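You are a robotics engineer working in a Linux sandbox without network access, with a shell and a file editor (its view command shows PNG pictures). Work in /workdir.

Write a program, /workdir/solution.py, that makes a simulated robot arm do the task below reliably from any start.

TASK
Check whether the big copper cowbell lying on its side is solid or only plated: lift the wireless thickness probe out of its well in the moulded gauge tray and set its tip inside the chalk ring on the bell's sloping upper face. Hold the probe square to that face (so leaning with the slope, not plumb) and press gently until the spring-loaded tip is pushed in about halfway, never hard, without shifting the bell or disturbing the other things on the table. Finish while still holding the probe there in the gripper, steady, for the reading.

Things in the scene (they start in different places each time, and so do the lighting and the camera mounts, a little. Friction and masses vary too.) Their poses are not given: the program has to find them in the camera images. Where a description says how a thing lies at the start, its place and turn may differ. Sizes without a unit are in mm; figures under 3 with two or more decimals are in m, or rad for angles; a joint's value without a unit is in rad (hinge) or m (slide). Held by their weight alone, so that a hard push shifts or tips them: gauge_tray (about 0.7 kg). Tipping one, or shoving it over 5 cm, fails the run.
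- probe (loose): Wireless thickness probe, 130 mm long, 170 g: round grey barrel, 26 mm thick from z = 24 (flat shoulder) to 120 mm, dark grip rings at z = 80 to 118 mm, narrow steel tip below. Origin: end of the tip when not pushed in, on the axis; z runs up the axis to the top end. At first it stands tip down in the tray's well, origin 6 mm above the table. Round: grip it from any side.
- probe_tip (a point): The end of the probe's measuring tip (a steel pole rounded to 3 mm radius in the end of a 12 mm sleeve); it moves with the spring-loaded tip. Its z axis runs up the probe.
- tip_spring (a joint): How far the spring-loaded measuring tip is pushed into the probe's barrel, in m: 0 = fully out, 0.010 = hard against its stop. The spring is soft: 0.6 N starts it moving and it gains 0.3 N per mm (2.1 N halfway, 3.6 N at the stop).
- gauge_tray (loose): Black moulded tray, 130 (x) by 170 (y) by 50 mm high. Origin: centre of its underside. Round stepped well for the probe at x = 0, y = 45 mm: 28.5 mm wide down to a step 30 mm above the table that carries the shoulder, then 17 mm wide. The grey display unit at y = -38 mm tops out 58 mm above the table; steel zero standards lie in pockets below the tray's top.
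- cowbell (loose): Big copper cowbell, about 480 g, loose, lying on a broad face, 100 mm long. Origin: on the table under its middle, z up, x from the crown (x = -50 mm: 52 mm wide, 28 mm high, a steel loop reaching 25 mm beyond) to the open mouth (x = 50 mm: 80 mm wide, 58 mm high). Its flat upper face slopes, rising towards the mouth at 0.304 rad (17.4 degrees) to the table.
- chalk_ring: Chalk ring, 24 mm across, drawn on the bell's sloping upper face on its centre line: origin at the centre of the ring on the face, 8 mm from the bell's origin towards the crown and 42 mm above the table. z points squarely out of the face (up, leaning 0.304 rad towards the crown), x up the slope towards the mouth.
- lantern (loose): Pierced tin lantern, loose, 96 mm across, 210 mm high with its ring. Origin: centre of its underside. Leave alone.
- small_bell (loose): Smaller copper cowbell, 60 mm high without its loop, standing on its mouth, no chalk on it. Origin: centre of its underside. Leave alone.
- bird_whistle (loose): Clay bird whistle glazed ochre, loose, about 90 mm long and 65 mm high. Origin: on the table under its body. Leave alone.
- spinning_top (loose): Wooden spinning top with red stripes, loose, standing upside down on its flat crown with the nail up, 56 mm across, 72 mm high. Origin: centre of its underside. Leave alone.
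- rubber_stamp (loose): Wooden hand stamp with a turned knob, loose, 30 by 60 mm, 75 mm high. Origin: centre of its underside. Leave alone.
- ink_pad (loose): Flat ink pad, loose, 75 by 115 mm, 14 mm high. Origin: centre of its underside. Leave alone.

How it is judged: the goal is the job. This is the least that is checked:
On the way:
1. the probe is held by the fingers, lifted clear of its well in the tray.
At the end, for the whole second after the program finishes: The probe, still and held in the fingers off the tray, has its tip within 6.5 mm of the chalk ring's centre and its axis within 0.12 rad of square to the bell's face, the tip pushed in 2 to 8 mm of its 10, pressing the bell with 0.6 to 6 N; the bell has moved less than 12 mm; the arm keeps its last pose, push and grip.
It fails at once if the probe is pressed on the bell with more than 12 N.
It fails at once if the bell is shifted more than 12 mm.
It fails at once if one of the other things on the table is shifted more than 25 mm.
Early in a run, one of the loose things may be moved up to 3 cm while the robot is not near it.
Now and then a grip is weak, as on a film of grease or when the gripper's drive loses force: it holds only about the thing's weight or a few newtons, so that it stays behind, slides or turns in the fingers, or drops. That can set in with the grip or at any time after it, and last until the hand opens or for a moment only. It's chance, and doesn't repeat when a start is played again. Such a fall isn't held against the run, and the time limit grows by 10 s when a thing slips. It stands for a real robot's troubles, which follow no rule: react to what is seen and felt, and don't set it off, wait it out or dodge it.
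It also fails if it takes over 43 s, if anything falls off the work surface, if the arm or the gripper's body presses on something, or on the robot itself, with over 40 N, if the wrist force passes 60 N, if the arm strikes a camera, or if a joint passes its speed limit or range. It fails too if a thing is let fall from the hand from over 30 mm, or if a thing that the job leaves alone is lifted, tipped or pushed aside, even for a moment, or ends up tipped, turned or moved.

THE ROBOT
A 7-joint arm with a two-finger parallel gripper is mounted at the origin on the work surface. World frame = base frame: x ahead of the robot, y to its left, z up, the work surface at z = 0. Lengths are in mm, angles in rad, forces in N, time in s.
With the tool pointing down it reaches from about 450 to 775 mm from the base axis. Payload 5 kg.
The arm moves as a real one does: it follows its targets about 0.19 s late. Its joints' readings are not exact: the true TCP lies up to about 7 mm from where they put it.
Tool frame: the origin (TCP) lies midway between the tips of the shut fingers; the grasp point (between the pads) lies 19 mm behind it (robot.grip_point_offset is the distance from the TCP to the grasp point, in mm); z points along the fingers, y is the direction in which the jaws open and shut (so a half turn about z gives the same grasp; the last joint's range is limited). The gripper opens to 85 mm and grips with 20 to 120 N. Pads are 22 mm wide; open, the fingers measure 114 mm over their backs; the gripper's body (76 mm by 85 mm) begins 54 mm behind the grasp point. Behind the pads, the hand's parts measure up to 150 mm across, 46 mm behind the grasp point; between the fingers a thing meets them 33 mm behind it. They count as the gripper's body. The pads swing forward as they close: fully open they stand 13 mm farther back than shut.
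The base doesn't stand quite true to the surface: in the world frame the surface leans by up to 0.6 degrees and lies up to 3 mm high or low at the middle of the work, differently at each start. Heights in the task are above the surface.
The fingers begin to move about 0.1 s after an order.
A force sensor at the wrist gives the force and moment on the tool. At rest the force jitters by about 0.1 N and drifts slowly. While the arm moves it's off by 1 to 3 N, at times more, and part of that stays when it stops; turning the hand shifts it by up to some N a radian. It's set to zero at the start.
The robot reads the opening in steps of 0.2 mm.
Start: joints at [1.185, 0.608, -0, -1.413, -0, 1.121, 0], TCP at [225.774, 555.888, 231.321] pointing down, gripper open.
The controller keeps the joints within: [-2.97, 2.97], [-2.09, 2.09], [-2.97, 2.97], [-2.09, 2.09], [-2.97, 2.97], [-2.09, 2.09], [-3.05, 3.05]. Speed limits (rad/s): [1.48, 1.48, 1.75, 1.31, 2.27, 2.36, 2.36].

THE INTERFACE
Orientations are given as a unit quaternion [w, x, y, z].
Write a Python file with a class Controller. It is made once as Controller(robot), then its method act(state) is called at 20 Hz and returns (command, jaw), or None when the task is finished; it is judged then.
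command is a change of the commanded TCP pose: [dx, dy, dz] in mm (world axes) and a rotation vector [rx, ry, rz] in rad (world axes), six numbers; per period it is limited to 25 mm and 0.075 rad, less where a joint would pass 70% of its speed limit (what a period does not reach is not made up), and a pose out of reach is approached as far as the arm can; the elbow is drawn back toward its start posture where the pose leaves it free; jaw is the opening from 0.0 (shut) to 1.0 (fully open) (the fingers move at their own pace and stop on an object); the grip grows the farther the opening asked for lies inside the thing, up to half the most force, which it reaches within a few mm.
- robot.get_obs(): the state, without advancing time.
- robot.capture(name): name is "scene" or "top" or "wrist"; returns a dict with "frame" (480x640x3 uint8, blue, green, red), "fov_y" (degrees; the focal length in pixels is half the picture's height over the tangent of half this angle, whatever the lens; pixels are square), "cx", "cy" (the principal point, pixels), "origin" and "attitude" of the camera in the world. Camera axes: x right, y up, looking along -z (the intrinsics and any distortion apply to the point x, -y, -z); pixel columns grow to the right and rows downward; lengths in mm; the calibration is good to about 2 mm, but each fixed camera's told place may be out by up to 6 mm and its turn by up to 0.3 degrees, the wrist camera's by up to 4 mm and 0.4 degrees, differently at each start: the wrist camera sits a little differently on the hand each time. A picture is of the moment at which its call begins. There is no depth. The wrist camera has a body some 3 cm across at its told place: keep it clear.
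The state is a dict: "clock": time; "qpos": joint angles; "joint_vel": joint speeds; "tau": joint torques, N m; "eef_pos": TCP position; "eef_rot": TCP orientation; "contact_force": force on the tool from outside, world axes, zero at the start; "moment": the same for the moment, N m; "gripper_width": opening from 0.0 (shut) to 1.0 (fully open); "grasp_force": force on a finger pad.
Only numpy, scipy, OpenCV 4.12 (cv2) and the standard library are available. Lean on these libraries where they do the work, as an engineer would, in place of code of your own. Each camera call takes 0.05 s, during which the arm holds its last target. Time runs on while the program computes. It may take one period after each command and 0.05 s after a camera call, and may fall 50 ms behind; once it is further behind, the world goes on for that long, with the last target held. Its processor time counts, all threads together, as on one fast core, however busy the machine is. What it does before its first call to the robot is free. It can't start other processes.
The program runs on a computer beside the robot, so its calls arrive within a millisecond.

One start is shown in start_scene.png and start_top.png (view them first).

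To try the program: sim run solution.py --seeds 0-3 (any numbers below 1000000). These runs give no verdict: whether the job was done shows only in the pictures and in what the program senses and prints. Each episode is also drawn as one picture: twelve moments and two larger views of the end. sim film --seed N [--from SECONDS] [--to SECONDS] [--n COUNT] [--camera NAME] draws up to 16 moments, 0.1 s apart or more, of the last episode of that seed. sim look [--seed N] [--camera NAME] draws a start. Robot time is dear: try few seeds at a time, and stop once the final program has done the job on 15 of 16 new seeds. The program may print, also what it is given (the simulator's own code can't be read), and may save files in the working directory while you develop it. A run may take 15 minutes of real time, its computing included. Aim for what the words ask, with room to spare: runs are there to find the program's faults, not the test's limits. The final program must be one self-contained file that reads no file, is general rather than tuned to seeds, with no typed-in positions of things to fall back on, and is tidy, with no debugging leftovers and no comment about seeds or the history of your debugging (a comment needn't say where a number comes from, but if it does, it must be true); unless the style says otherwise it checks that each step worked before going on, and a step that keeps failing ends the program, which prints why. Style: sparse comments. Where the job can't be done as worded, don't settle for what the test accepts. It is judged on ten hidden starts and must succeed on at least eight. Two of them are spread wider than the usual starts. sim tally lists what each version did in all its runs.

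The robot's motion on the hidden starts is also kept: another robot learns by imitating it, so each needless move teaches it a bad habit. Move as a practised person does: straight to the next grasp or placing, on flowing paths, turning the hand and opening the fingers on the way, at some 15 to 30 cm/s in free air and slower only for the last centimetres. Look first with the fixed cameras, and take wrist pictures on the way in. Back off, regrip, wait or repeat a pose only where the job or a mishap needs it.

View /workdir/start_scene.png

View /workdir/start_top.png

```bash
cd /workdir; ls -la; sim --help; sim run --help; sim look --help; sim film --help; nproc; python3 -V
```

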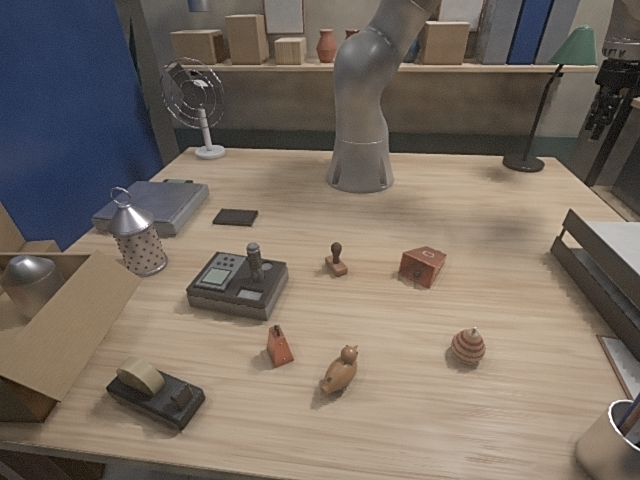

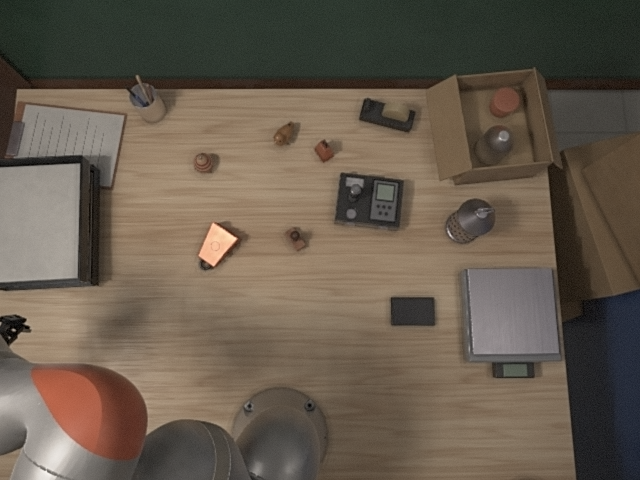

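```text
total 832
drwxr-xr-x  3 agent agent   4096 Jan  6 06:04 .
drwxr-xr-x 23 root  root    4096 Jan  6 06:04 ..
drwxr-xr-x  2 agent agent   4096 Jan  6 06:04 pics
-rw-r--r--  1 agent agent 431508 Jan  1  1970 start_scene.png
-rw-r--r--  1 agent agent 403850 Jan  1  1970 start_top.png
usage: sim [-h] {run,look,film,tally} ...

positional arguments:
  {run,look,film,tally}

options:
  -h, --help            show this help message and exit
usage: sim run [-h] [--seeds SEEDS] [--film] program

positional arguments:
  program

options:
  -h, --help     show this help message and exit
  --seeds SEEDS
  --film
usage: sim look [-h] [--seed SEED] [--camera CAMERA]

options:
  -h, --help       show this help message and exit
  --seed SEED
  --camera CAMERA
usage: sim film [-h] [--seed SEED] [--from START] [--to STOP] [--n N]
                [--camera CAMERA]

options:
  -h, --help       show this help message and exit
  --seed SEED
  --from START
  --to STOP
  --n N
  --camera CAMERA
4
Python 3.13.15
```

```bash
cd /workdir; for s in 0 1 2 3 4 5 6 7; do for c in top scene; do sim look --seed $s --camera $c; done; done; sim look --seed 0 --camera wrist; ls pics; sim tally
```

```text
picture: /workdir/pics/look_1.png
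picture: /workdir/pics/look_2.png
picture: /workdir/pics/look_3.png
picture: /workdir/pics/look_4.png
picture: /workdir/pics/look_5.png
picture: /workdir/pics/look_6.png
picture: /workdir/pics/look_7.png
picture: /workdir/pics/look_8.png
picture: /workdir/pics/look_9.png
picture: /workdir/pics/look_10.png
picture: /workdir/pics/look_11.png
picture: /workdir/pics/look_12.png
picture: /workdir/pics/look_13.png
picture: /workdir/pics/look_14.png
picture: /workdir/pics/look_15.png
picture: /workdir/pics/look_16.png
picture: /workdir/pics/look_17.png
look_1.png
look_10.png
look_11.png
look_12.png
look_13.png
look_14.png
look_15.png
look_16.png
look_17.png
look_2.png
look_3.png
look_4.png
look_5.png
look_6.png
look_7.png
look_8.png
look_9.png
no runs yet
```

```bash
cd /workdir; cat > mont.py <<E
import cv2,sys,numpy as np
def mont(ims,n):
    ims=list(ims)
    while len(ims)%n: ims.append(np.zeros_like(ims[0]))
    return np.vstack([np.hstack(ims[i:i+n]) for i in range(0,len(ims),n)])
if __name__=='__main__':
    cv2.imwrite(sys.argv[1],mont([cv2.imread(f) for f in sys.argv[3:]],int(sys.argv[2])))
E
python3 -c "import cv2;print(cv2.imread('pics/look_1.png').shape)"
python3 mont.py a.png 3 pics/look_{1,3,5,7,9,11,13,15,17}.png; python3 mont.py b.png 3 pics/look_{2,4,6,8,10,12,14,16}.png
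```

View /workdir/a.png

View /workdir/b.png

```text
(480, 640, 3)
```

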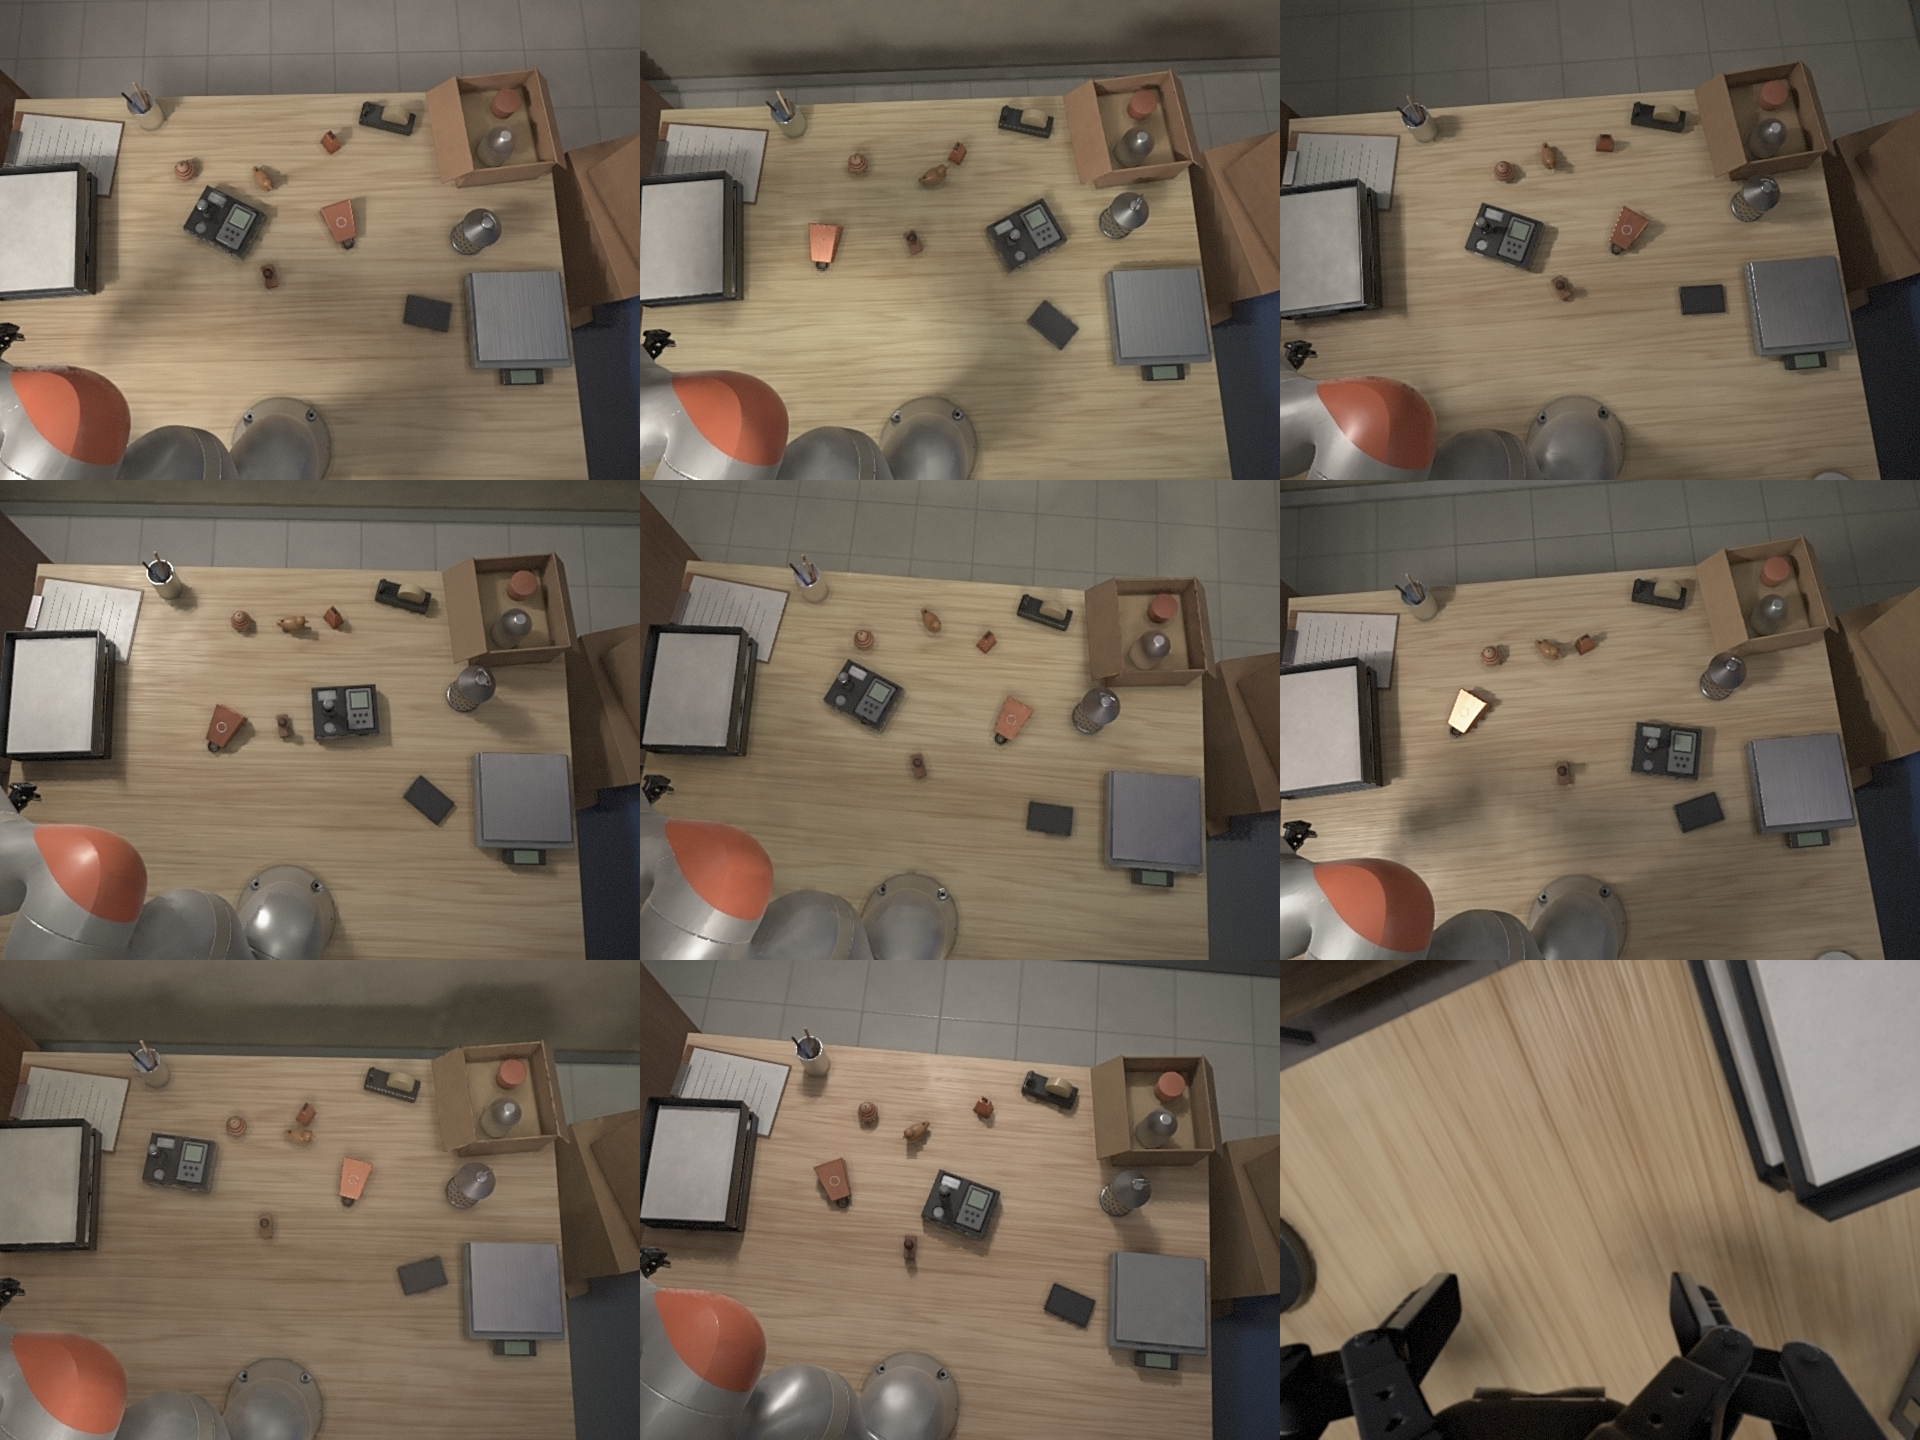

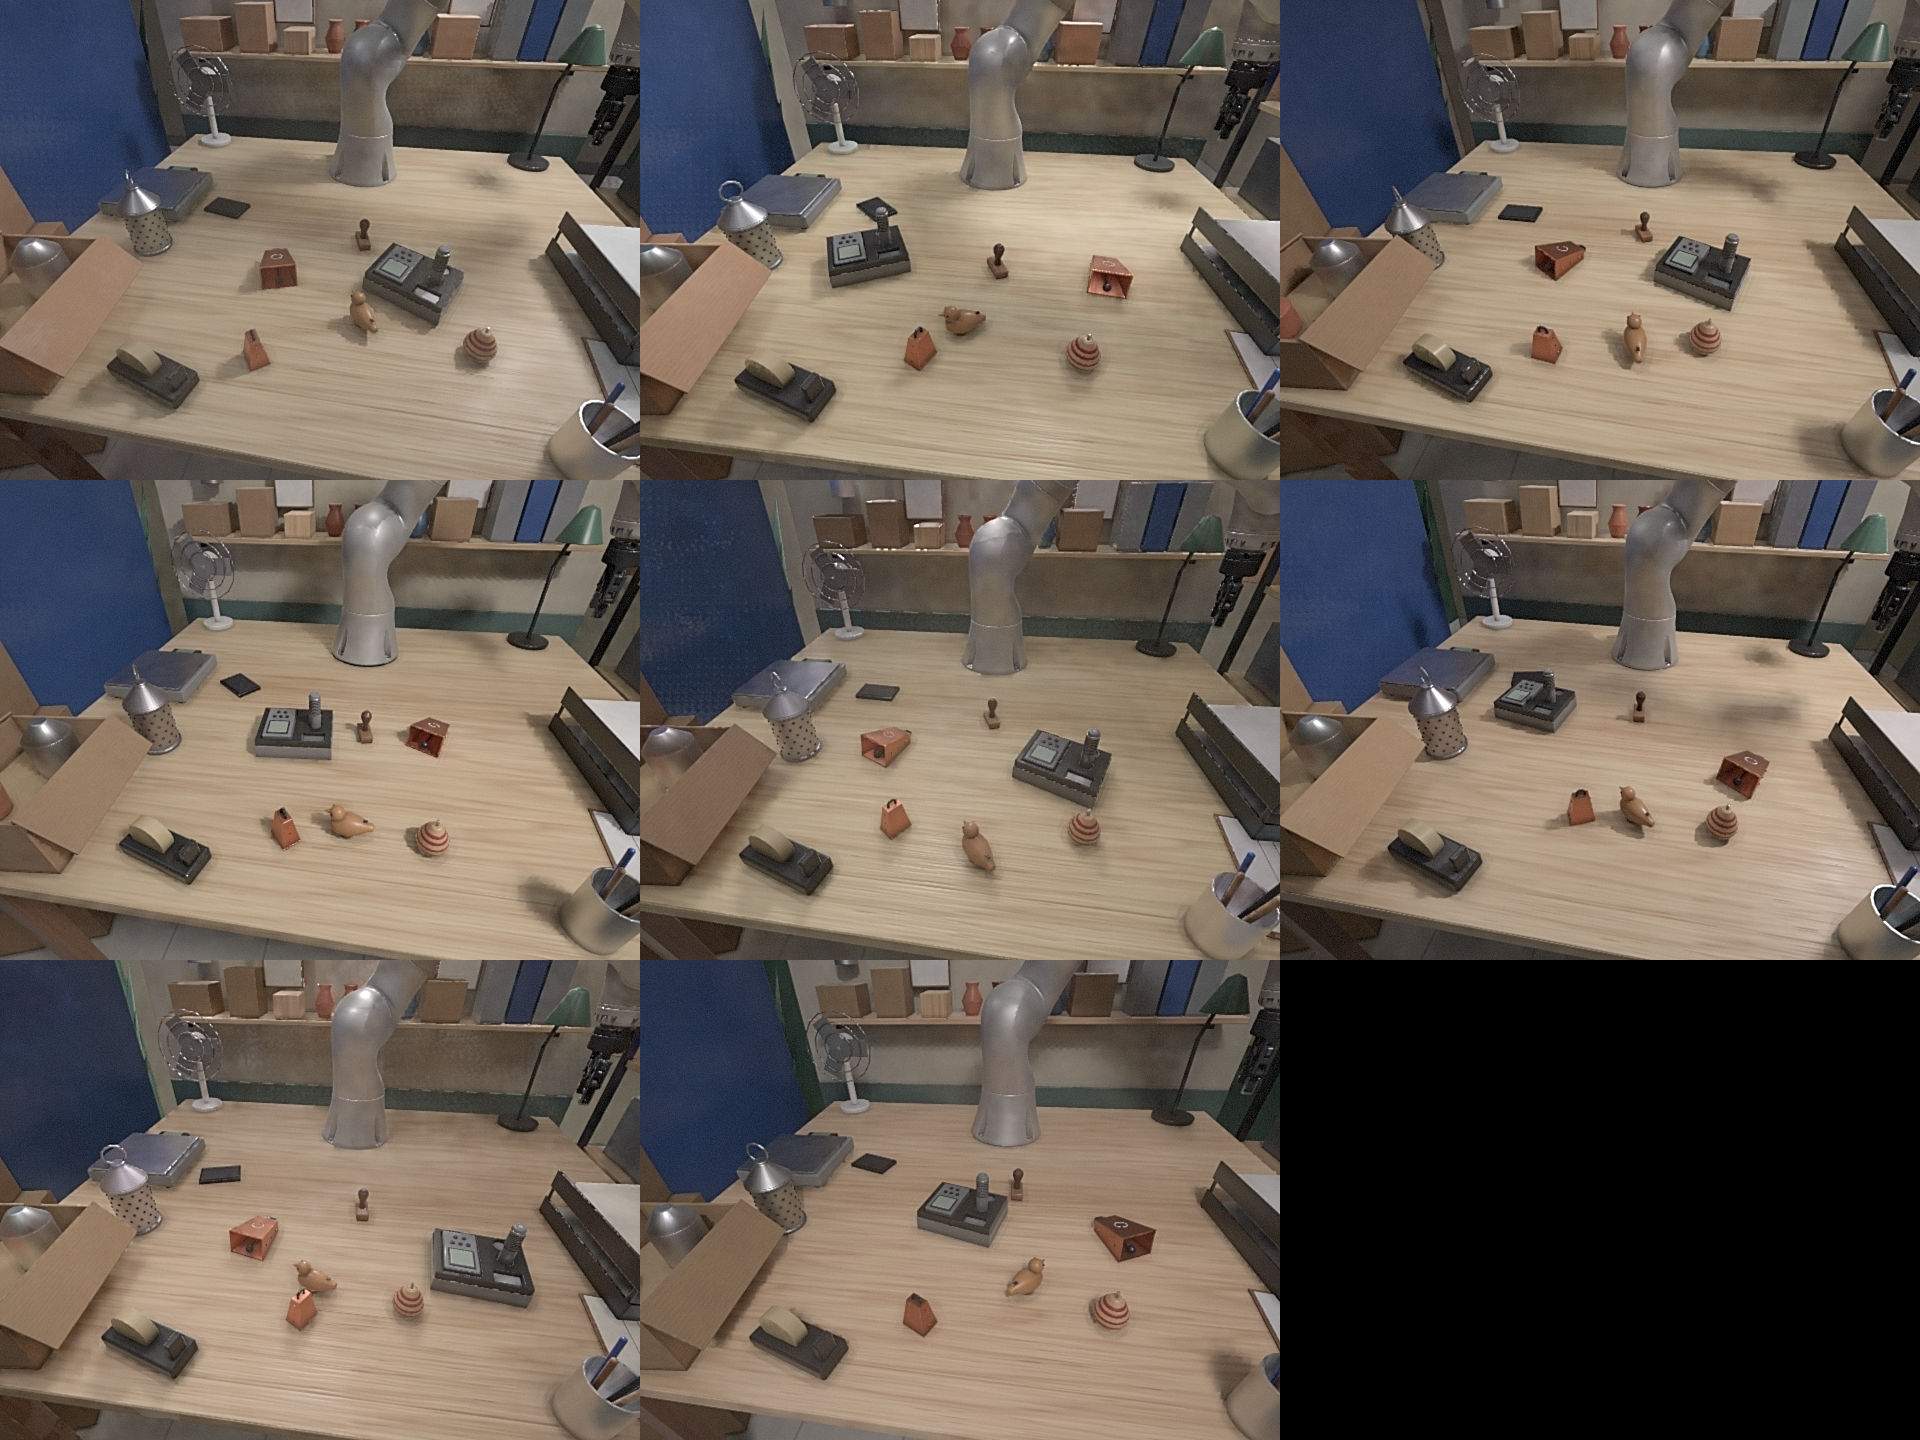

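```bash
cd /workdir; mkdir -p d; cat > cap.py <<E
import pickle,time,numpy as np
class Controller:
    def __init__(s,r):
        s.r=r
    def act(s,st):
        d={n:s.r.capture(n) for n in ('top','scene','wrist')}
        d['st']=st
        import glob
        k=len(glob.glob('/workdir/d/s*.pkl'))
        pickle.dump(d,open('/workdir/d/s%d.pkl'%k,'wb'))
        if k==0:
            print(st,[a for a in dir(s.r) if a[0]!='_'],s.r.grip_point_offset)
        for n in ('top','scene','wrist'): print(n,{a:b for a,b in d[n].items() if a!='frame'})
        return None
E
time sim run cap.py --seeds 0-2; ls d; sim tally
```

```text
seed 0: ran (1.45 s)
  peaks (forces smoothed over 0.04 s; joint_speed as a share of its limit): {'wrist_N': 0.02, 'joint_speed': 0.0}
  printed:
    top {'fov_y': 48.380990638580364, 'cx': 313.2554982958886, 'cy': 241.7392412652972, 'origin': array([ 218.25719779,  -93.04650152, 1397.74283533]), 'attitude': array([-0.69491911, -0.07752763,  0.07372249,  0.71108501])}
    scene {'fov_y': 70.33242191941686, 'cx': 319.30022748920476, 'cy': 243.69590757465846, 'origin': array([1130.99108294,   20.4659959 ,  549.24132538]), 'attitude': array([0.58068207, 0.29003861, 0.33123041, 0.68481556])}
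    wrist {'fov_y': 67.97467715964525, 'cx': 321.8986263229092, 'cy': 242.88792729596818, 'origin': array([269.69423984, 619.12626411, 373.99824747]), 'attitude': array([ 0.97037374, -0.14649648,  0.02860124, -0.18998831])}
seed 1: ran (1.45 s)
  peaks (forces smoothed over 0.04 s; joint_speed as a share of its limit): {'wrist_N': 0.03, 'joint_speed': 0.0}
  printed:
    top {'fov_y': 48.380990638580364, 'cx': 313.2554982958886, 'cy': 241.7392412652972, 'origin': array([ 212.24992016,  -73.91717208, 1418.46588271]), 'attitude': array([-0.6898124 , -0.07676197,  0.07331656,  0.71616418])}
    scene {'fov_y': 70.33242191941686, 'cx': 319.30022748920476, 'cy': 243.69590757465846, 'origin': array([1137.86284842,    2.38378325,  502.32782877]), 'attitude': array([0.59160793, 0.30829591, 0.33865038, 0.66352815])}
    wrist {'fov_y': 67.97467715964525, 'cx': 321.8986263229092, 'cy': 242.88792729596818, 'origin': array([269.69452363, 619.12604017, 373.99668336]), 'attitude': array([ 0.97037375, -0.14649649,  0.02860119, -0.18998827])}
seed 2: ran (1.45 s)
  peaks (forces smoothed over 0.04 s; joint_speed as a share of its limit): {'wrist_N': 0.02, 'joint_speed': 0.0}
  printed:
    {'clock': 0.0, 'qpos': array([ 1.18502147e+00,  6.07807101e-01,  1.16307553e-05, -1.41319653e+00,
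           -1.13583713e-05,  1.12061971e+00,  3.40663999e-06]), 'joint_vel': array([ 0.00195564,  0.00116509,  0.00214236, -0.00270915,  0.0015174 ,
            0.00089328,  0.0004393 ]), 'tau': array([-7.06492997e-02, -5.86793994e+01, -5.18734488e-01,  2.36679485e+01,
           -6.40901285e-01,  4.06646049e-02, -7.22723267e-04]), 'eef_pos': array([225.75641839, 555.88933058, 231.31808459]), 'eef_rot': array([ 1.00551620e-05,  8.29538091e-01,  5.58450137e-01, -1.17266935e-05]), 'contact_force': array([0., 0., 0.]), 'moment': array([ 0.00144296,  0.00752804, -0.00410005]), 'grasp_force': 0.0, 'gripper_width': 1.0011709601873535} ['Unreachable', 'capture', 'get_obs', 'grip_point_offset'] 18.700000000000003
    top {'fov_y': 48.380990638580364, 'cx': 313.2554982958886, 'cy': 241.7392412652972, 'origin': array([ 209.4387559 ,  -67.5976142 , 1420.44299342]), 'attitude': array([-0.67278234, -0.07599148,  0.07928281,  0.73164435])}
    scene {'fov_y': 70.33242191941686, 'cx': 319.30022748920476, 'cy': 243.69590757465846, 'origin': array([1149.26243618,   25.98438751,  533.16033924]), 'attitude': array([0.57949735, 0.28335583, 0.34385457, 0.68239016])}
    wrist {'fov_y': 67.97467715964525, 'cx': 321.8986263229092, 'cy': 242.88792729596818, 'origin': array([269.69567711, 619.12768941, 373.99503647]), 'attitude': array([ 0.97037378, -0.14649633,  0.02860115, -0.18998822])}
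3 run
s0.pkl
s1.pkl
s2.pkl
version 1, cap.py: 3 runs, on seeds 0-2; peak wrist force 0 N, highest fall 0 mm, largest shift of a thing to be left alone 0 mm
The program as it stands hasn't run.

real	0m14.115s
user	0m0.104s
sys	0m0.017s
```

```bash
cd /workdir; cat > t.py <<E
import pickle,numpy as np,cv2
from scipy.spatial.transform import Rotation as R
np.set_printoptions(precision=3,suppress=True)
q=lambda a:R.from_quat(np.roll(a,-1)).as_matrix()
d=pickle.load(open('d/s0.pkl','rb'))
T=q(d['st']['eef_rot']);C=q(d['wrist']['attitude'])@np.diag([1,-1,-1])
print(T,T.T@(d['wrist']['origin']-d['st']['eef_pos']),T.T@C,sep='\n')
out=[]
for k in range(3):
  d=pickle.load(open('d/s%d.pkl'%k,'rb'));c=d['top'];C=q(c['attitude'])@np.diag([1,-1,-1]);f=240/np.tan(np.radians(c['fov_y']/2))
  print(c['origin'])
  y,x=np.meshgrid(np.arange(600,-600,-1.),np.arange(900,300,-1.))
  P=np.stack([x,y,x*0+50],-1);p=(P-c['origin'])@C
  out.append(cv2.remap(c['frame'],(p[...,0]/p[...,2]*f+c['cx']).astype('f4'),(p[...,1]/p[...,2]*f+c['cy']).astype('f4'),cv2.INTER_CUBIC))
cv2.imwrite('a.png',np.vstack(out))
E
python3 t.py
```

View /workdir/a.png

```text
[[ 0.376  0.927 -0.   ]
 [ 0.927 -0.376 -0.   ]
 [-0.     0.    -1.   ]]
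[  75.12    16.916 -142.679]
[[-0.001 -0.955 -0.295]
 [ 1.    -0.001 -0.   ]
 [-0.    -0.295  0.955]]
[ 209.439  -67.598 1420.443]
[ 212.25   -73.917 1418.466]
[ 218.257  -93.047 1397.743]
```

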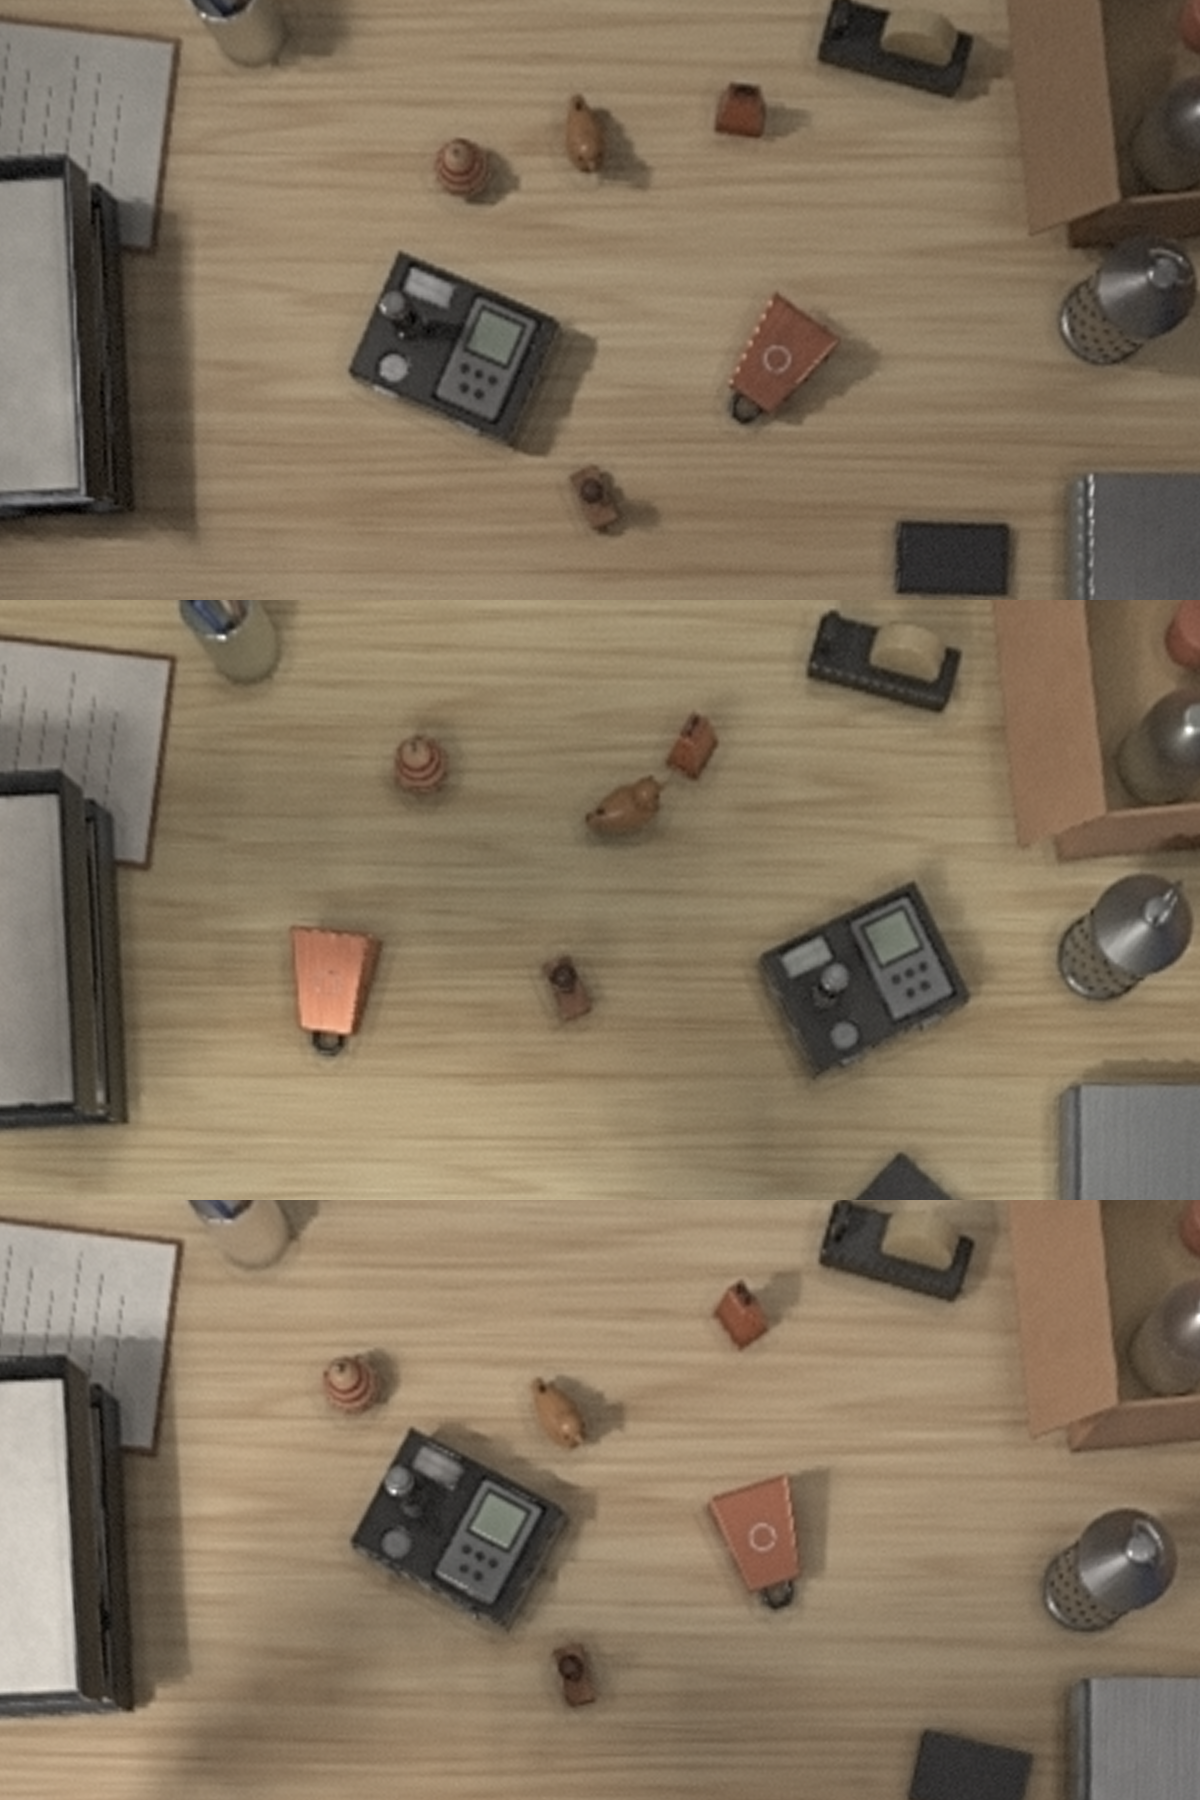

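```bash
cd /workdir; mkdir -p looks; time for s in $(seq 100 147); do f=$(sim look --seed $s --camera top | awk '{print $2}'); mv $f looks/t$s.png; done; for i in 0 1 2 3 4 5 6 7; do cp pics/look_$((2*i+1)).png looks/t$i.png; done; cp start_top.png looks/t99.png
cat > reg.py <<E
import pickle,numpy as np,cv2,glob
d=pickle.load(open('d/s2.pkl','rb'))['top']
S=cv2.SIFT_create(contrastThreshold=0.02);k0,d0=S.detectAndCompute(d['frame'],None)
out={}
for f in sorted(glob.glob('looks/t*.png')):
    im=cv2.imread(f);k,de=S.detectAndCompute(im,None)
    m=[a for a,b in cv2.BFMatcher().knnMatch(de,d0,k=2) if a.distance<.8*b.distance]
    H,i=cv2.findHomography(np.float32([k[a.queryIdx].pt for a in m]),np.float32([k0[a.trainIdx].pt for a in m]),cv2.RANSAC,3)
    c=dict(d);c['frame']=cv2.warpPerspective(im,H,(640,480),flags=cv2.INTER_CUBIC);out[f]=c;print(i.sum(),end=' ')
pickle.dump(out,open('d/looks.pkl','wb'))
E
python3 reg.py
```

```text
1008 49 46 24 30 28 30 37 54 31 31 20 18 18 24 35 23 17 72 28 100 41 27 24 29 25 21 63 35 34 31 20 49 37 38 70 15 46 31 20 21 18 31 71 63 7 37 57 33 23 50 38 37 79 34 24 56 

real	6m4.790s
user	0m4.803s
sys	0m1.862s
```

```bash
cd /workdir; cat > vis.py <<'E'
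import cv2
import numpy as np
from scipy.optimize import least_squares
from scipy.spatial.transform import Rotation

cv2.setNumThreads(1)
UP = np.array([0.0, 0.0, 1.0])
SLOPE = 0.304

def rot(v):
    return cv2.Rodrigues(np.asarray(v, float))[0]

def from_quat(q):
    return Rotation.from_quat(np.roll(q, -1)).as_matrix()

class View:
    def __init__(self, shot):
        self.img = shot["frame"]
        self.f = self.img.shape[0] / 2 / np.tan(np.radians(shot["fov_y"]) / 2)
        self.c = np.array([shot["cx"], shot["cy"]])
        self.pos = np.array(shot["origin"], float)
        self.rot = from_quat(shot["attitude"]) @ np.diag([1.0, -1.0, -1.0])

    def project(self, pts):
        p = (pts - self.pos) @ self.rot
        return p[..., :2] / np.maximum(p[..., 2:], 1.0) * self.f + self.c

    def sample(self, pts):
        uv = self.project(pts).astype(np.float32)
        return cv2.remap(self.img, uv, None, cv2.INTER_LINEAR, borderMode=cv2.BORDER_REPLICATE).astype(np.float32)

def plan_view(view, lo, hi, z, cell):
    x, y = np.meshgrid(np.arange(lo[0], hi[0], cell), np.arange(lo[1], hi[1], cell))
    return view.sample(np.dstack([x, y, np.full_like(x, z)]))

def stencil(layers, yaw, cell, half):
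    n = int(half / cell)
    out = np.zeros((2 * n + 1, 2 * n + 1), np.float32)
    for poly, value in layers:
        p = np.array(poly, float) @ rot(UP * yaw)[:2, :2].T / cell + n
        cv2.fillConvexPoly(out, np.round(p * 16).astype(np.int32), value, cv2.LINE_8, 4)
    return out
E
cat > t.py <<'E'
from vis import *
import pickle,mont
L=pickle.load(open('d/looks.pkl','rb'))
o=[]
for k,c in L.items():
    im=plan_view(View(c),(350,-500),(850,500),45,2.5).astype('u1').transpose(1,0,2)[::-1,::-1].copy()
    cv2.putText(im,k[7:-4],(0,15),0,.5,(255,255,255));o.append(im)
cv2.imwrite('a.png',mont.mont(o,5))
E
python3 t.py
```

View /workdir/a.png

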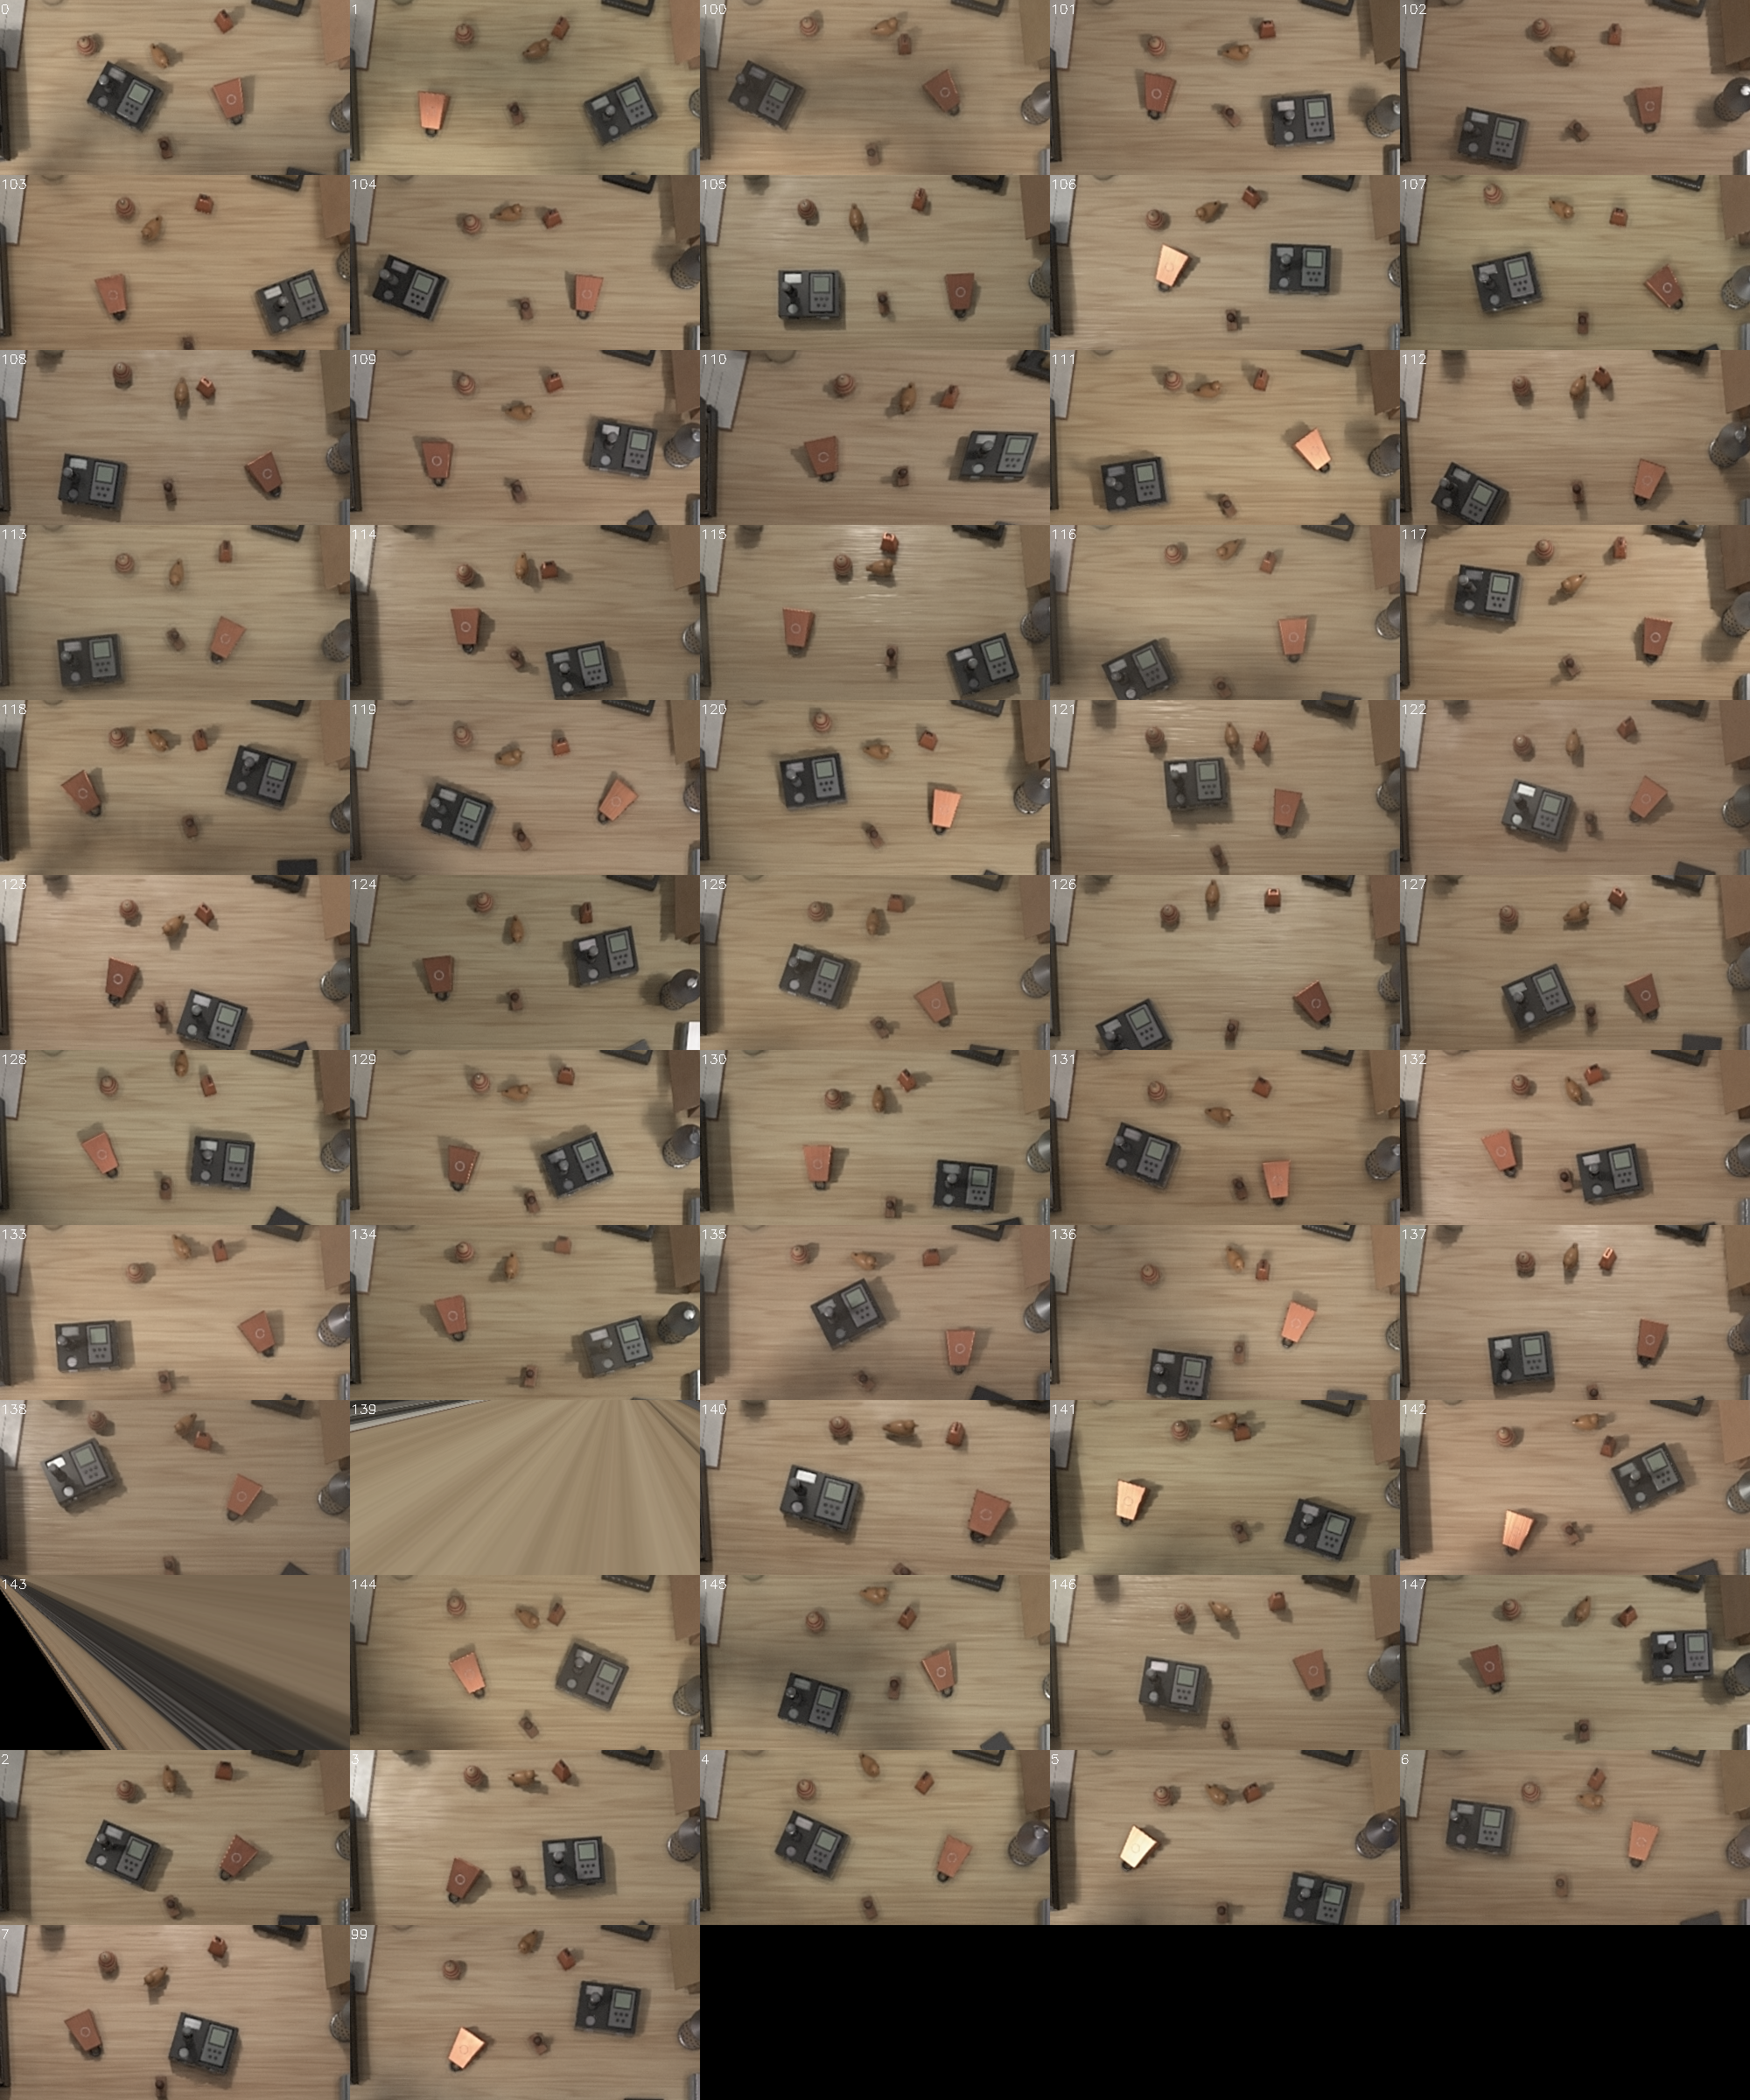

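```bash
cd /workdir; cat >> vis.py <<'E'

def box(x0, x1, y0, y1):
    return [(x0, y0), (x1, y0), (x1, y1), (x0, y1)]

def trapezoid(grow):
    return [(-50 - grow, -26 - grow), (50 + grow, -40 - grow), (50 + grow, 40 + grow), (-50 - grow, 26 + grow)]

TRAY_LOOK = [(box(-65, 65, -85, 85), 1.0), (box(-52, 52, -72, -4), 0.5)]
BELL_LOOK = [(trapezoid(0), 1.0)]

def table_colour(plan):
    return np.median(plan[::2, ::2].reshape(-1, 3), axis=0)

def tray_likeness(plan, table):
    p = plan + 8
    warmth = np.log(p[..., 2] / p[..., 0]) / np.log((table[2] + 8) / (table[0] + 8))
    return np.clip(1 - warmth, 0, 0.7) + np.clip(0.8 - p[..., 1] / table[1], 0, 0.6) * 2

def bell_likeness(plan, table):
    p = plan + 8
    red = np.log(p[..., 2] / p[..., 1] * (table[1] + 8) / (table[2] + 8)) / 0.2
    glare = (p[..., 2] / (table[2] + 8) - 1.15) / 0.25
    return np.clip(np.maximum(red, glare), 0, 1).astype(np.float32)

def search(view, look, likeness, z, half, lo, hi, yaws, cell):
    lo, hi = np.array(lo) - half, np.array(hi) + half
    plan = plan_view(view, lo, hi, z, cell)
    image = likeness(plan, table_colour(plan)).astype(np.float32)
    best = (-1.0, None)
    for yaw in yaws:
        t = stencil(look, yaw, cell, half)
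        _, score, _, at = cv2.minMaxLoc(cv2.matchTemplate(image, t, cv2.TM_CCOEFF_NORMED))
        if score > best[0]:
            best = (score, np.r_[lo + (np.array(at) + len(t) // 2) * cell, yaw])
    return best
E
cat > t.py <<'E'
from vis import *
import pickle,mont,time
L=pickle.load(open('d/looks.pkl','rb'))
o=[]
for k,c in L.items():
    if k[7:-4] in('139','143'):continue
    v=View(c);t=time.time();Y=np.radians(np.arange(-180,180,6))
    a=search(v,TRAY_LOOK,tray_likeness,48,120,(330,-420),(780,420),Y,4)
    b=search(v,BELL_LOOK,bell_likeness,43,76,(330,-420),(780,420),Y,3)
    print(k[7:-4],'%.2f'%(time.time()-t),'%.2f %.2f'%(a[0],b[0]),a[1].round(2),b[1].round(2),np.hypot(*a[1][:2]).round(),np.hypot(*b[1][:2]).round())
E
python3 t.py
```

```text
0 0.21 0.89 1.00 [ 5.74e+02  1.40e+02 -5.20e-01] [548.   122.    -2.83] 591.0 561.0
1 0.15 0.91 0.88 [ 5.34e+02 -2.76e+02  4.20e-01] [530. 263.   0.] 601.0 592.0
100 0.15 0.89 0.93 [ 5.78e+02  3.12e+02 -4.20e-01] [ 5.84e+02 -1.99e+02  5.20e-01] 657.0 617.0
101 0.16 0.90 0.90 [ 5.06e+02 -2.20e+02  1.00e-01] [ 5.81e+02  1.91e+02 -1.00e-01] 552.0 612.0
102 0.14 0.89 0.94 [ 4.58e+02  2.36e+02 -2.10e-01] [ 548. -214.    0.] 515.0 588.0
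103 0.14 0.89 0.93 [ 4.86e+02 -3.36e+02  3.10e-01] [5.06e+02 1.76e+02 2.10e-01] 591.0 536.0
104 0.13 0.89 0.95 [ 5.26e+02  3.28e+02 -4.20e-01] [ 5.09e+02 -1.78e+02 -1.00e-01] 620.0 539.0
105 0.17 0.85 0.96 [506. 184.   0.] [ 515. -244.    0.] 538.0 570.0
106 0.17 0.90 0.97 [ 582. -216.    0.] [ 557.   -205.     -0.84] 621.0 594.0
107 0.15 0.90 0.91 [5.42e+02 1.92e+02 2.10e-01] [ 524.   -262.      0.63] 575.0 586.0
108 0.15 0.88 0.92 [ 4.70e+02  2.36e+02 -1.00e-01] [ 494.   -262.      0.52] 526.0 559.0
109 0.14 0.89 0.90 [ 5.7e+02 -2.8e+02 -2.1e-01] [533. 248.   0.] 635.0 588.0
110 0.14 0.80 0.90 [ 546. -348.    0.] [5.45e+02 1.46e+02 2.10e-01] 647.0 564.0
111 0.15 0.90 0.91 [4.66e+02 2.60e+02 1.00e-01] [ 560.   -253.      0.63] 534.0 614.0
112 0.15 0.84 0.93 [426.   300.    -0.52] [ 4.76e+02 -2.11e+02 -3.10e-01] 521.0 521.0
113 0.13 0.91 0.95 [4.62e+02 2.40e+02 1.00e-01] [ 5.24e+02 -1.45e+02 -4.20e-01] 521.0 544.0
114 0.13 0.89 0.93 [ 4.34e+02 -1.60e+02  2.10e-01] [557. 164.   0.] 463.0 581.0
115 0.13 0.89 0.90 [ 4.46e+02 -3.12e+02  3.10e-01] [551. 221.   0.] 544.0 594.0
116 0.14 0.89 0.94 [4.26e+02 2.44e+02 4.20e-01] [ 530. -196.    0.] 491.0 565.0
117 0.13 0.88 0.93 [ 6.54e+02  2.52e+02 -1.00e-01] [ 5.27e+02 -2.29e+02 -2.10e-01] 701.0 575.0
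118 0.13 0.91 0.89 [ 6.30e+02 -2.48e+02 -3.10e-01] [584.   263.     0.63] 677.0 640.0
119 0.14 0.91 0.91 [ 5.18e+02  1.92e+02 -3.10e-01] [ 560.   -262.     -0.63] 552.0 618.0
120 0.16 0.90 0.87 [6.18e+02 1.76e+02 1.00e-01] [ 5.39e+02 -1.96e+02 -2.10e-01] 643.0 574.0
121 0.14 0.87 0.96 [6.06e+02 8.00e+01 1.00e-01] [ 5.39e+02 -1.75e+02 -1.00e-01] 611.0 567.0
122 0.14 0.86 0.94 [ 5.30e+02  1.04e+02 -3.10e-01] [ 566.   -205.     -0.63] 540.0 602.0
123 0.14 0.89 0.92 [ 4.30e+02 -1.08e+02 -3.10e-01] [ 5.51e+02  1.58e+02 -2.10e-01] 443.0 573.0
124 0.14 0.87 0.92 [ 6.14e+02 -2.28e+02  2.10e-01] [5.63e+02 2.45e+02 1.00e-01] 655.0 614.0
125 0.14 0.90 1.00 [ 5.62e+02  1.68e+02 -3.10e-01] [563.   161.    -2.93] 587.0 586.0
126 0.15 0.87 0.93 [394.   260.     0.42] [ 479.   -259.      0.52] 472.0 545.0
127 0.14 0.89 0.94 [4.98e+02 1.04e+02 4.20e-01] [ 5.03e+02 -2.02e+02  4.20e-01] 509.0 542.0
128 0.14 0.91 0.92 [ 5.26e+02 -1.36e+02 -1.00e-01] [5.54e+02 2.09e+02 5.20e-01] 543.0 592.0
129 0.15 0.91 1.00 [ 5.18e+02 -1.48e+02  4.20e-01] [ 527.   -148.      1.05] 539.0 547.0
130 0.16 0.85 0.93 [ 4.62e+02 -2.60e+02 -1.00e-01] [524. 158.   0.] 530.0 547.0
131 0.15 0.90 0.91 [ 5.50e+02  2.36e+02 -3.10e-01] [ 479. -151.    0.] 598.0 502.0
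132 0.14 0.88 0.91 [ 4.98e+02 -1.04e+02  2.10e-01] [5.60e+02 2.06e+02 4.20e-01] 509.0 597.0
133 0.14 0.89 0.94 [5.02e+02 2.48e+02 1.00e-01] [ 5.39e+02 -2.44e+02  5.20e-01] 560.0 592.0
134 0.16 0.81 0.93 [ 502.   -264.     -2.93] [5.90e+02 2.06e+02 2.10e-01] 567.0 625.0
135 0.13 0.90 0.93 [5.94e+02 7.60e+01 5.20e-01] [ 497. -241.    0.] 599.0 552.0
136 0.13 0.90 0.93 [ 4.18e+02  1.28e+02 -1.00e-01] [ 5.72e+02 -2.05e+02 -4.20e-01] 437.0 608.0
137 0.17 0.89 0.94 [4.66e+02 1.52e+02 1.00e-01] [ 5.21e+02 -2.17e+02 -2.10e-01] 490.0 564.0
138 0.24 0.83 0.94 [6.42e+02 2.72e+02 4.20e-01] [ 5.75e+02 -1.93e+02 -4.20e-01] 697.0 607.0
140 0.23 0.75 0.74 [ 5.66e+02  1.56e+02 -2.10e-01] [ 5.24e+02 -3.22e+02 -4.20e-01] 587.0 615.0
141 0.21 0.91 0.86 [ 4.78e+02 -2.72e+02 -3.10e-01] [ 5.60e+02  2.72e+02 -2.10e-01] 550.0 623.0
142 0.19 0.89 1.00 [ 6.26e+02 -2.12e+02  4.20e-01] [ 602.   -211.     -3.04] 661.0 638.0
144 0.18 0.90 1.00 [ 5.58e+02 -1.92e+02 -4.20e-01] [ 584.   -196.     -3.14] 590.0 616.0
145 0.19 0.90 0.92 [ 4.82e+02  1.72e+02 -3.10e-01] [ 5.72e+02 -1.87e+02  4.20e-01] 512.0 602.0
146 0.18 0.87 0.93 [ 5.30e+02  1.48e+02 -2.10e-01] [ 5.75e+02 -2.50e+02  3.10e-01] 550.0 627.0
147 0.18 0.84 0.93 [ 618. -304.    0.] [5.87e+02 2.42e+02 3.10e-01] 689.0 635.0
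2 0.22 0.88 0.95 [ 5.50e+02  1.48e+02 -4.20e-01] [ 542.   -178.     -0.63] 570.0 570.0
3 0.19 0.88 0.92 [ 5.26e+02 -1.40e+02  1.00e-01] [ 4.79e+02  1.79e+02 -4.20e-01] 544.0 511.0
4 0.17 0.90 0.95 [ 5.78e+02  1.80e+02 -4.20e-01] [ 5.42e+02 -2.23e+02 -4.20e-01] 605.0 586.0
5 0.16 0.91 0.88 [ 4.18e+02 -2.68e+02 -2.10e-01] [566.   245.    -0.63] 497.0 617.0
6 0.16 0.91 0.92 [ 6.30e+02  2.72e+02 -1.00e-01] [ 5.87e+02 -1.90e+02 -3.10e-01] 686.0 617.0
7 0.17 0.86 0.92 [ 5.1e+02 -8.4e+01 -2.1e-01] [5.45e+02 2.57e+02 4.20e-01] 517.0 603.0
99 0.15 0.91 0.88 [ 6.1e+02 -2.4e+02 -1.0e-01] [494.   167.    -0.63] 656.0 521.0
```

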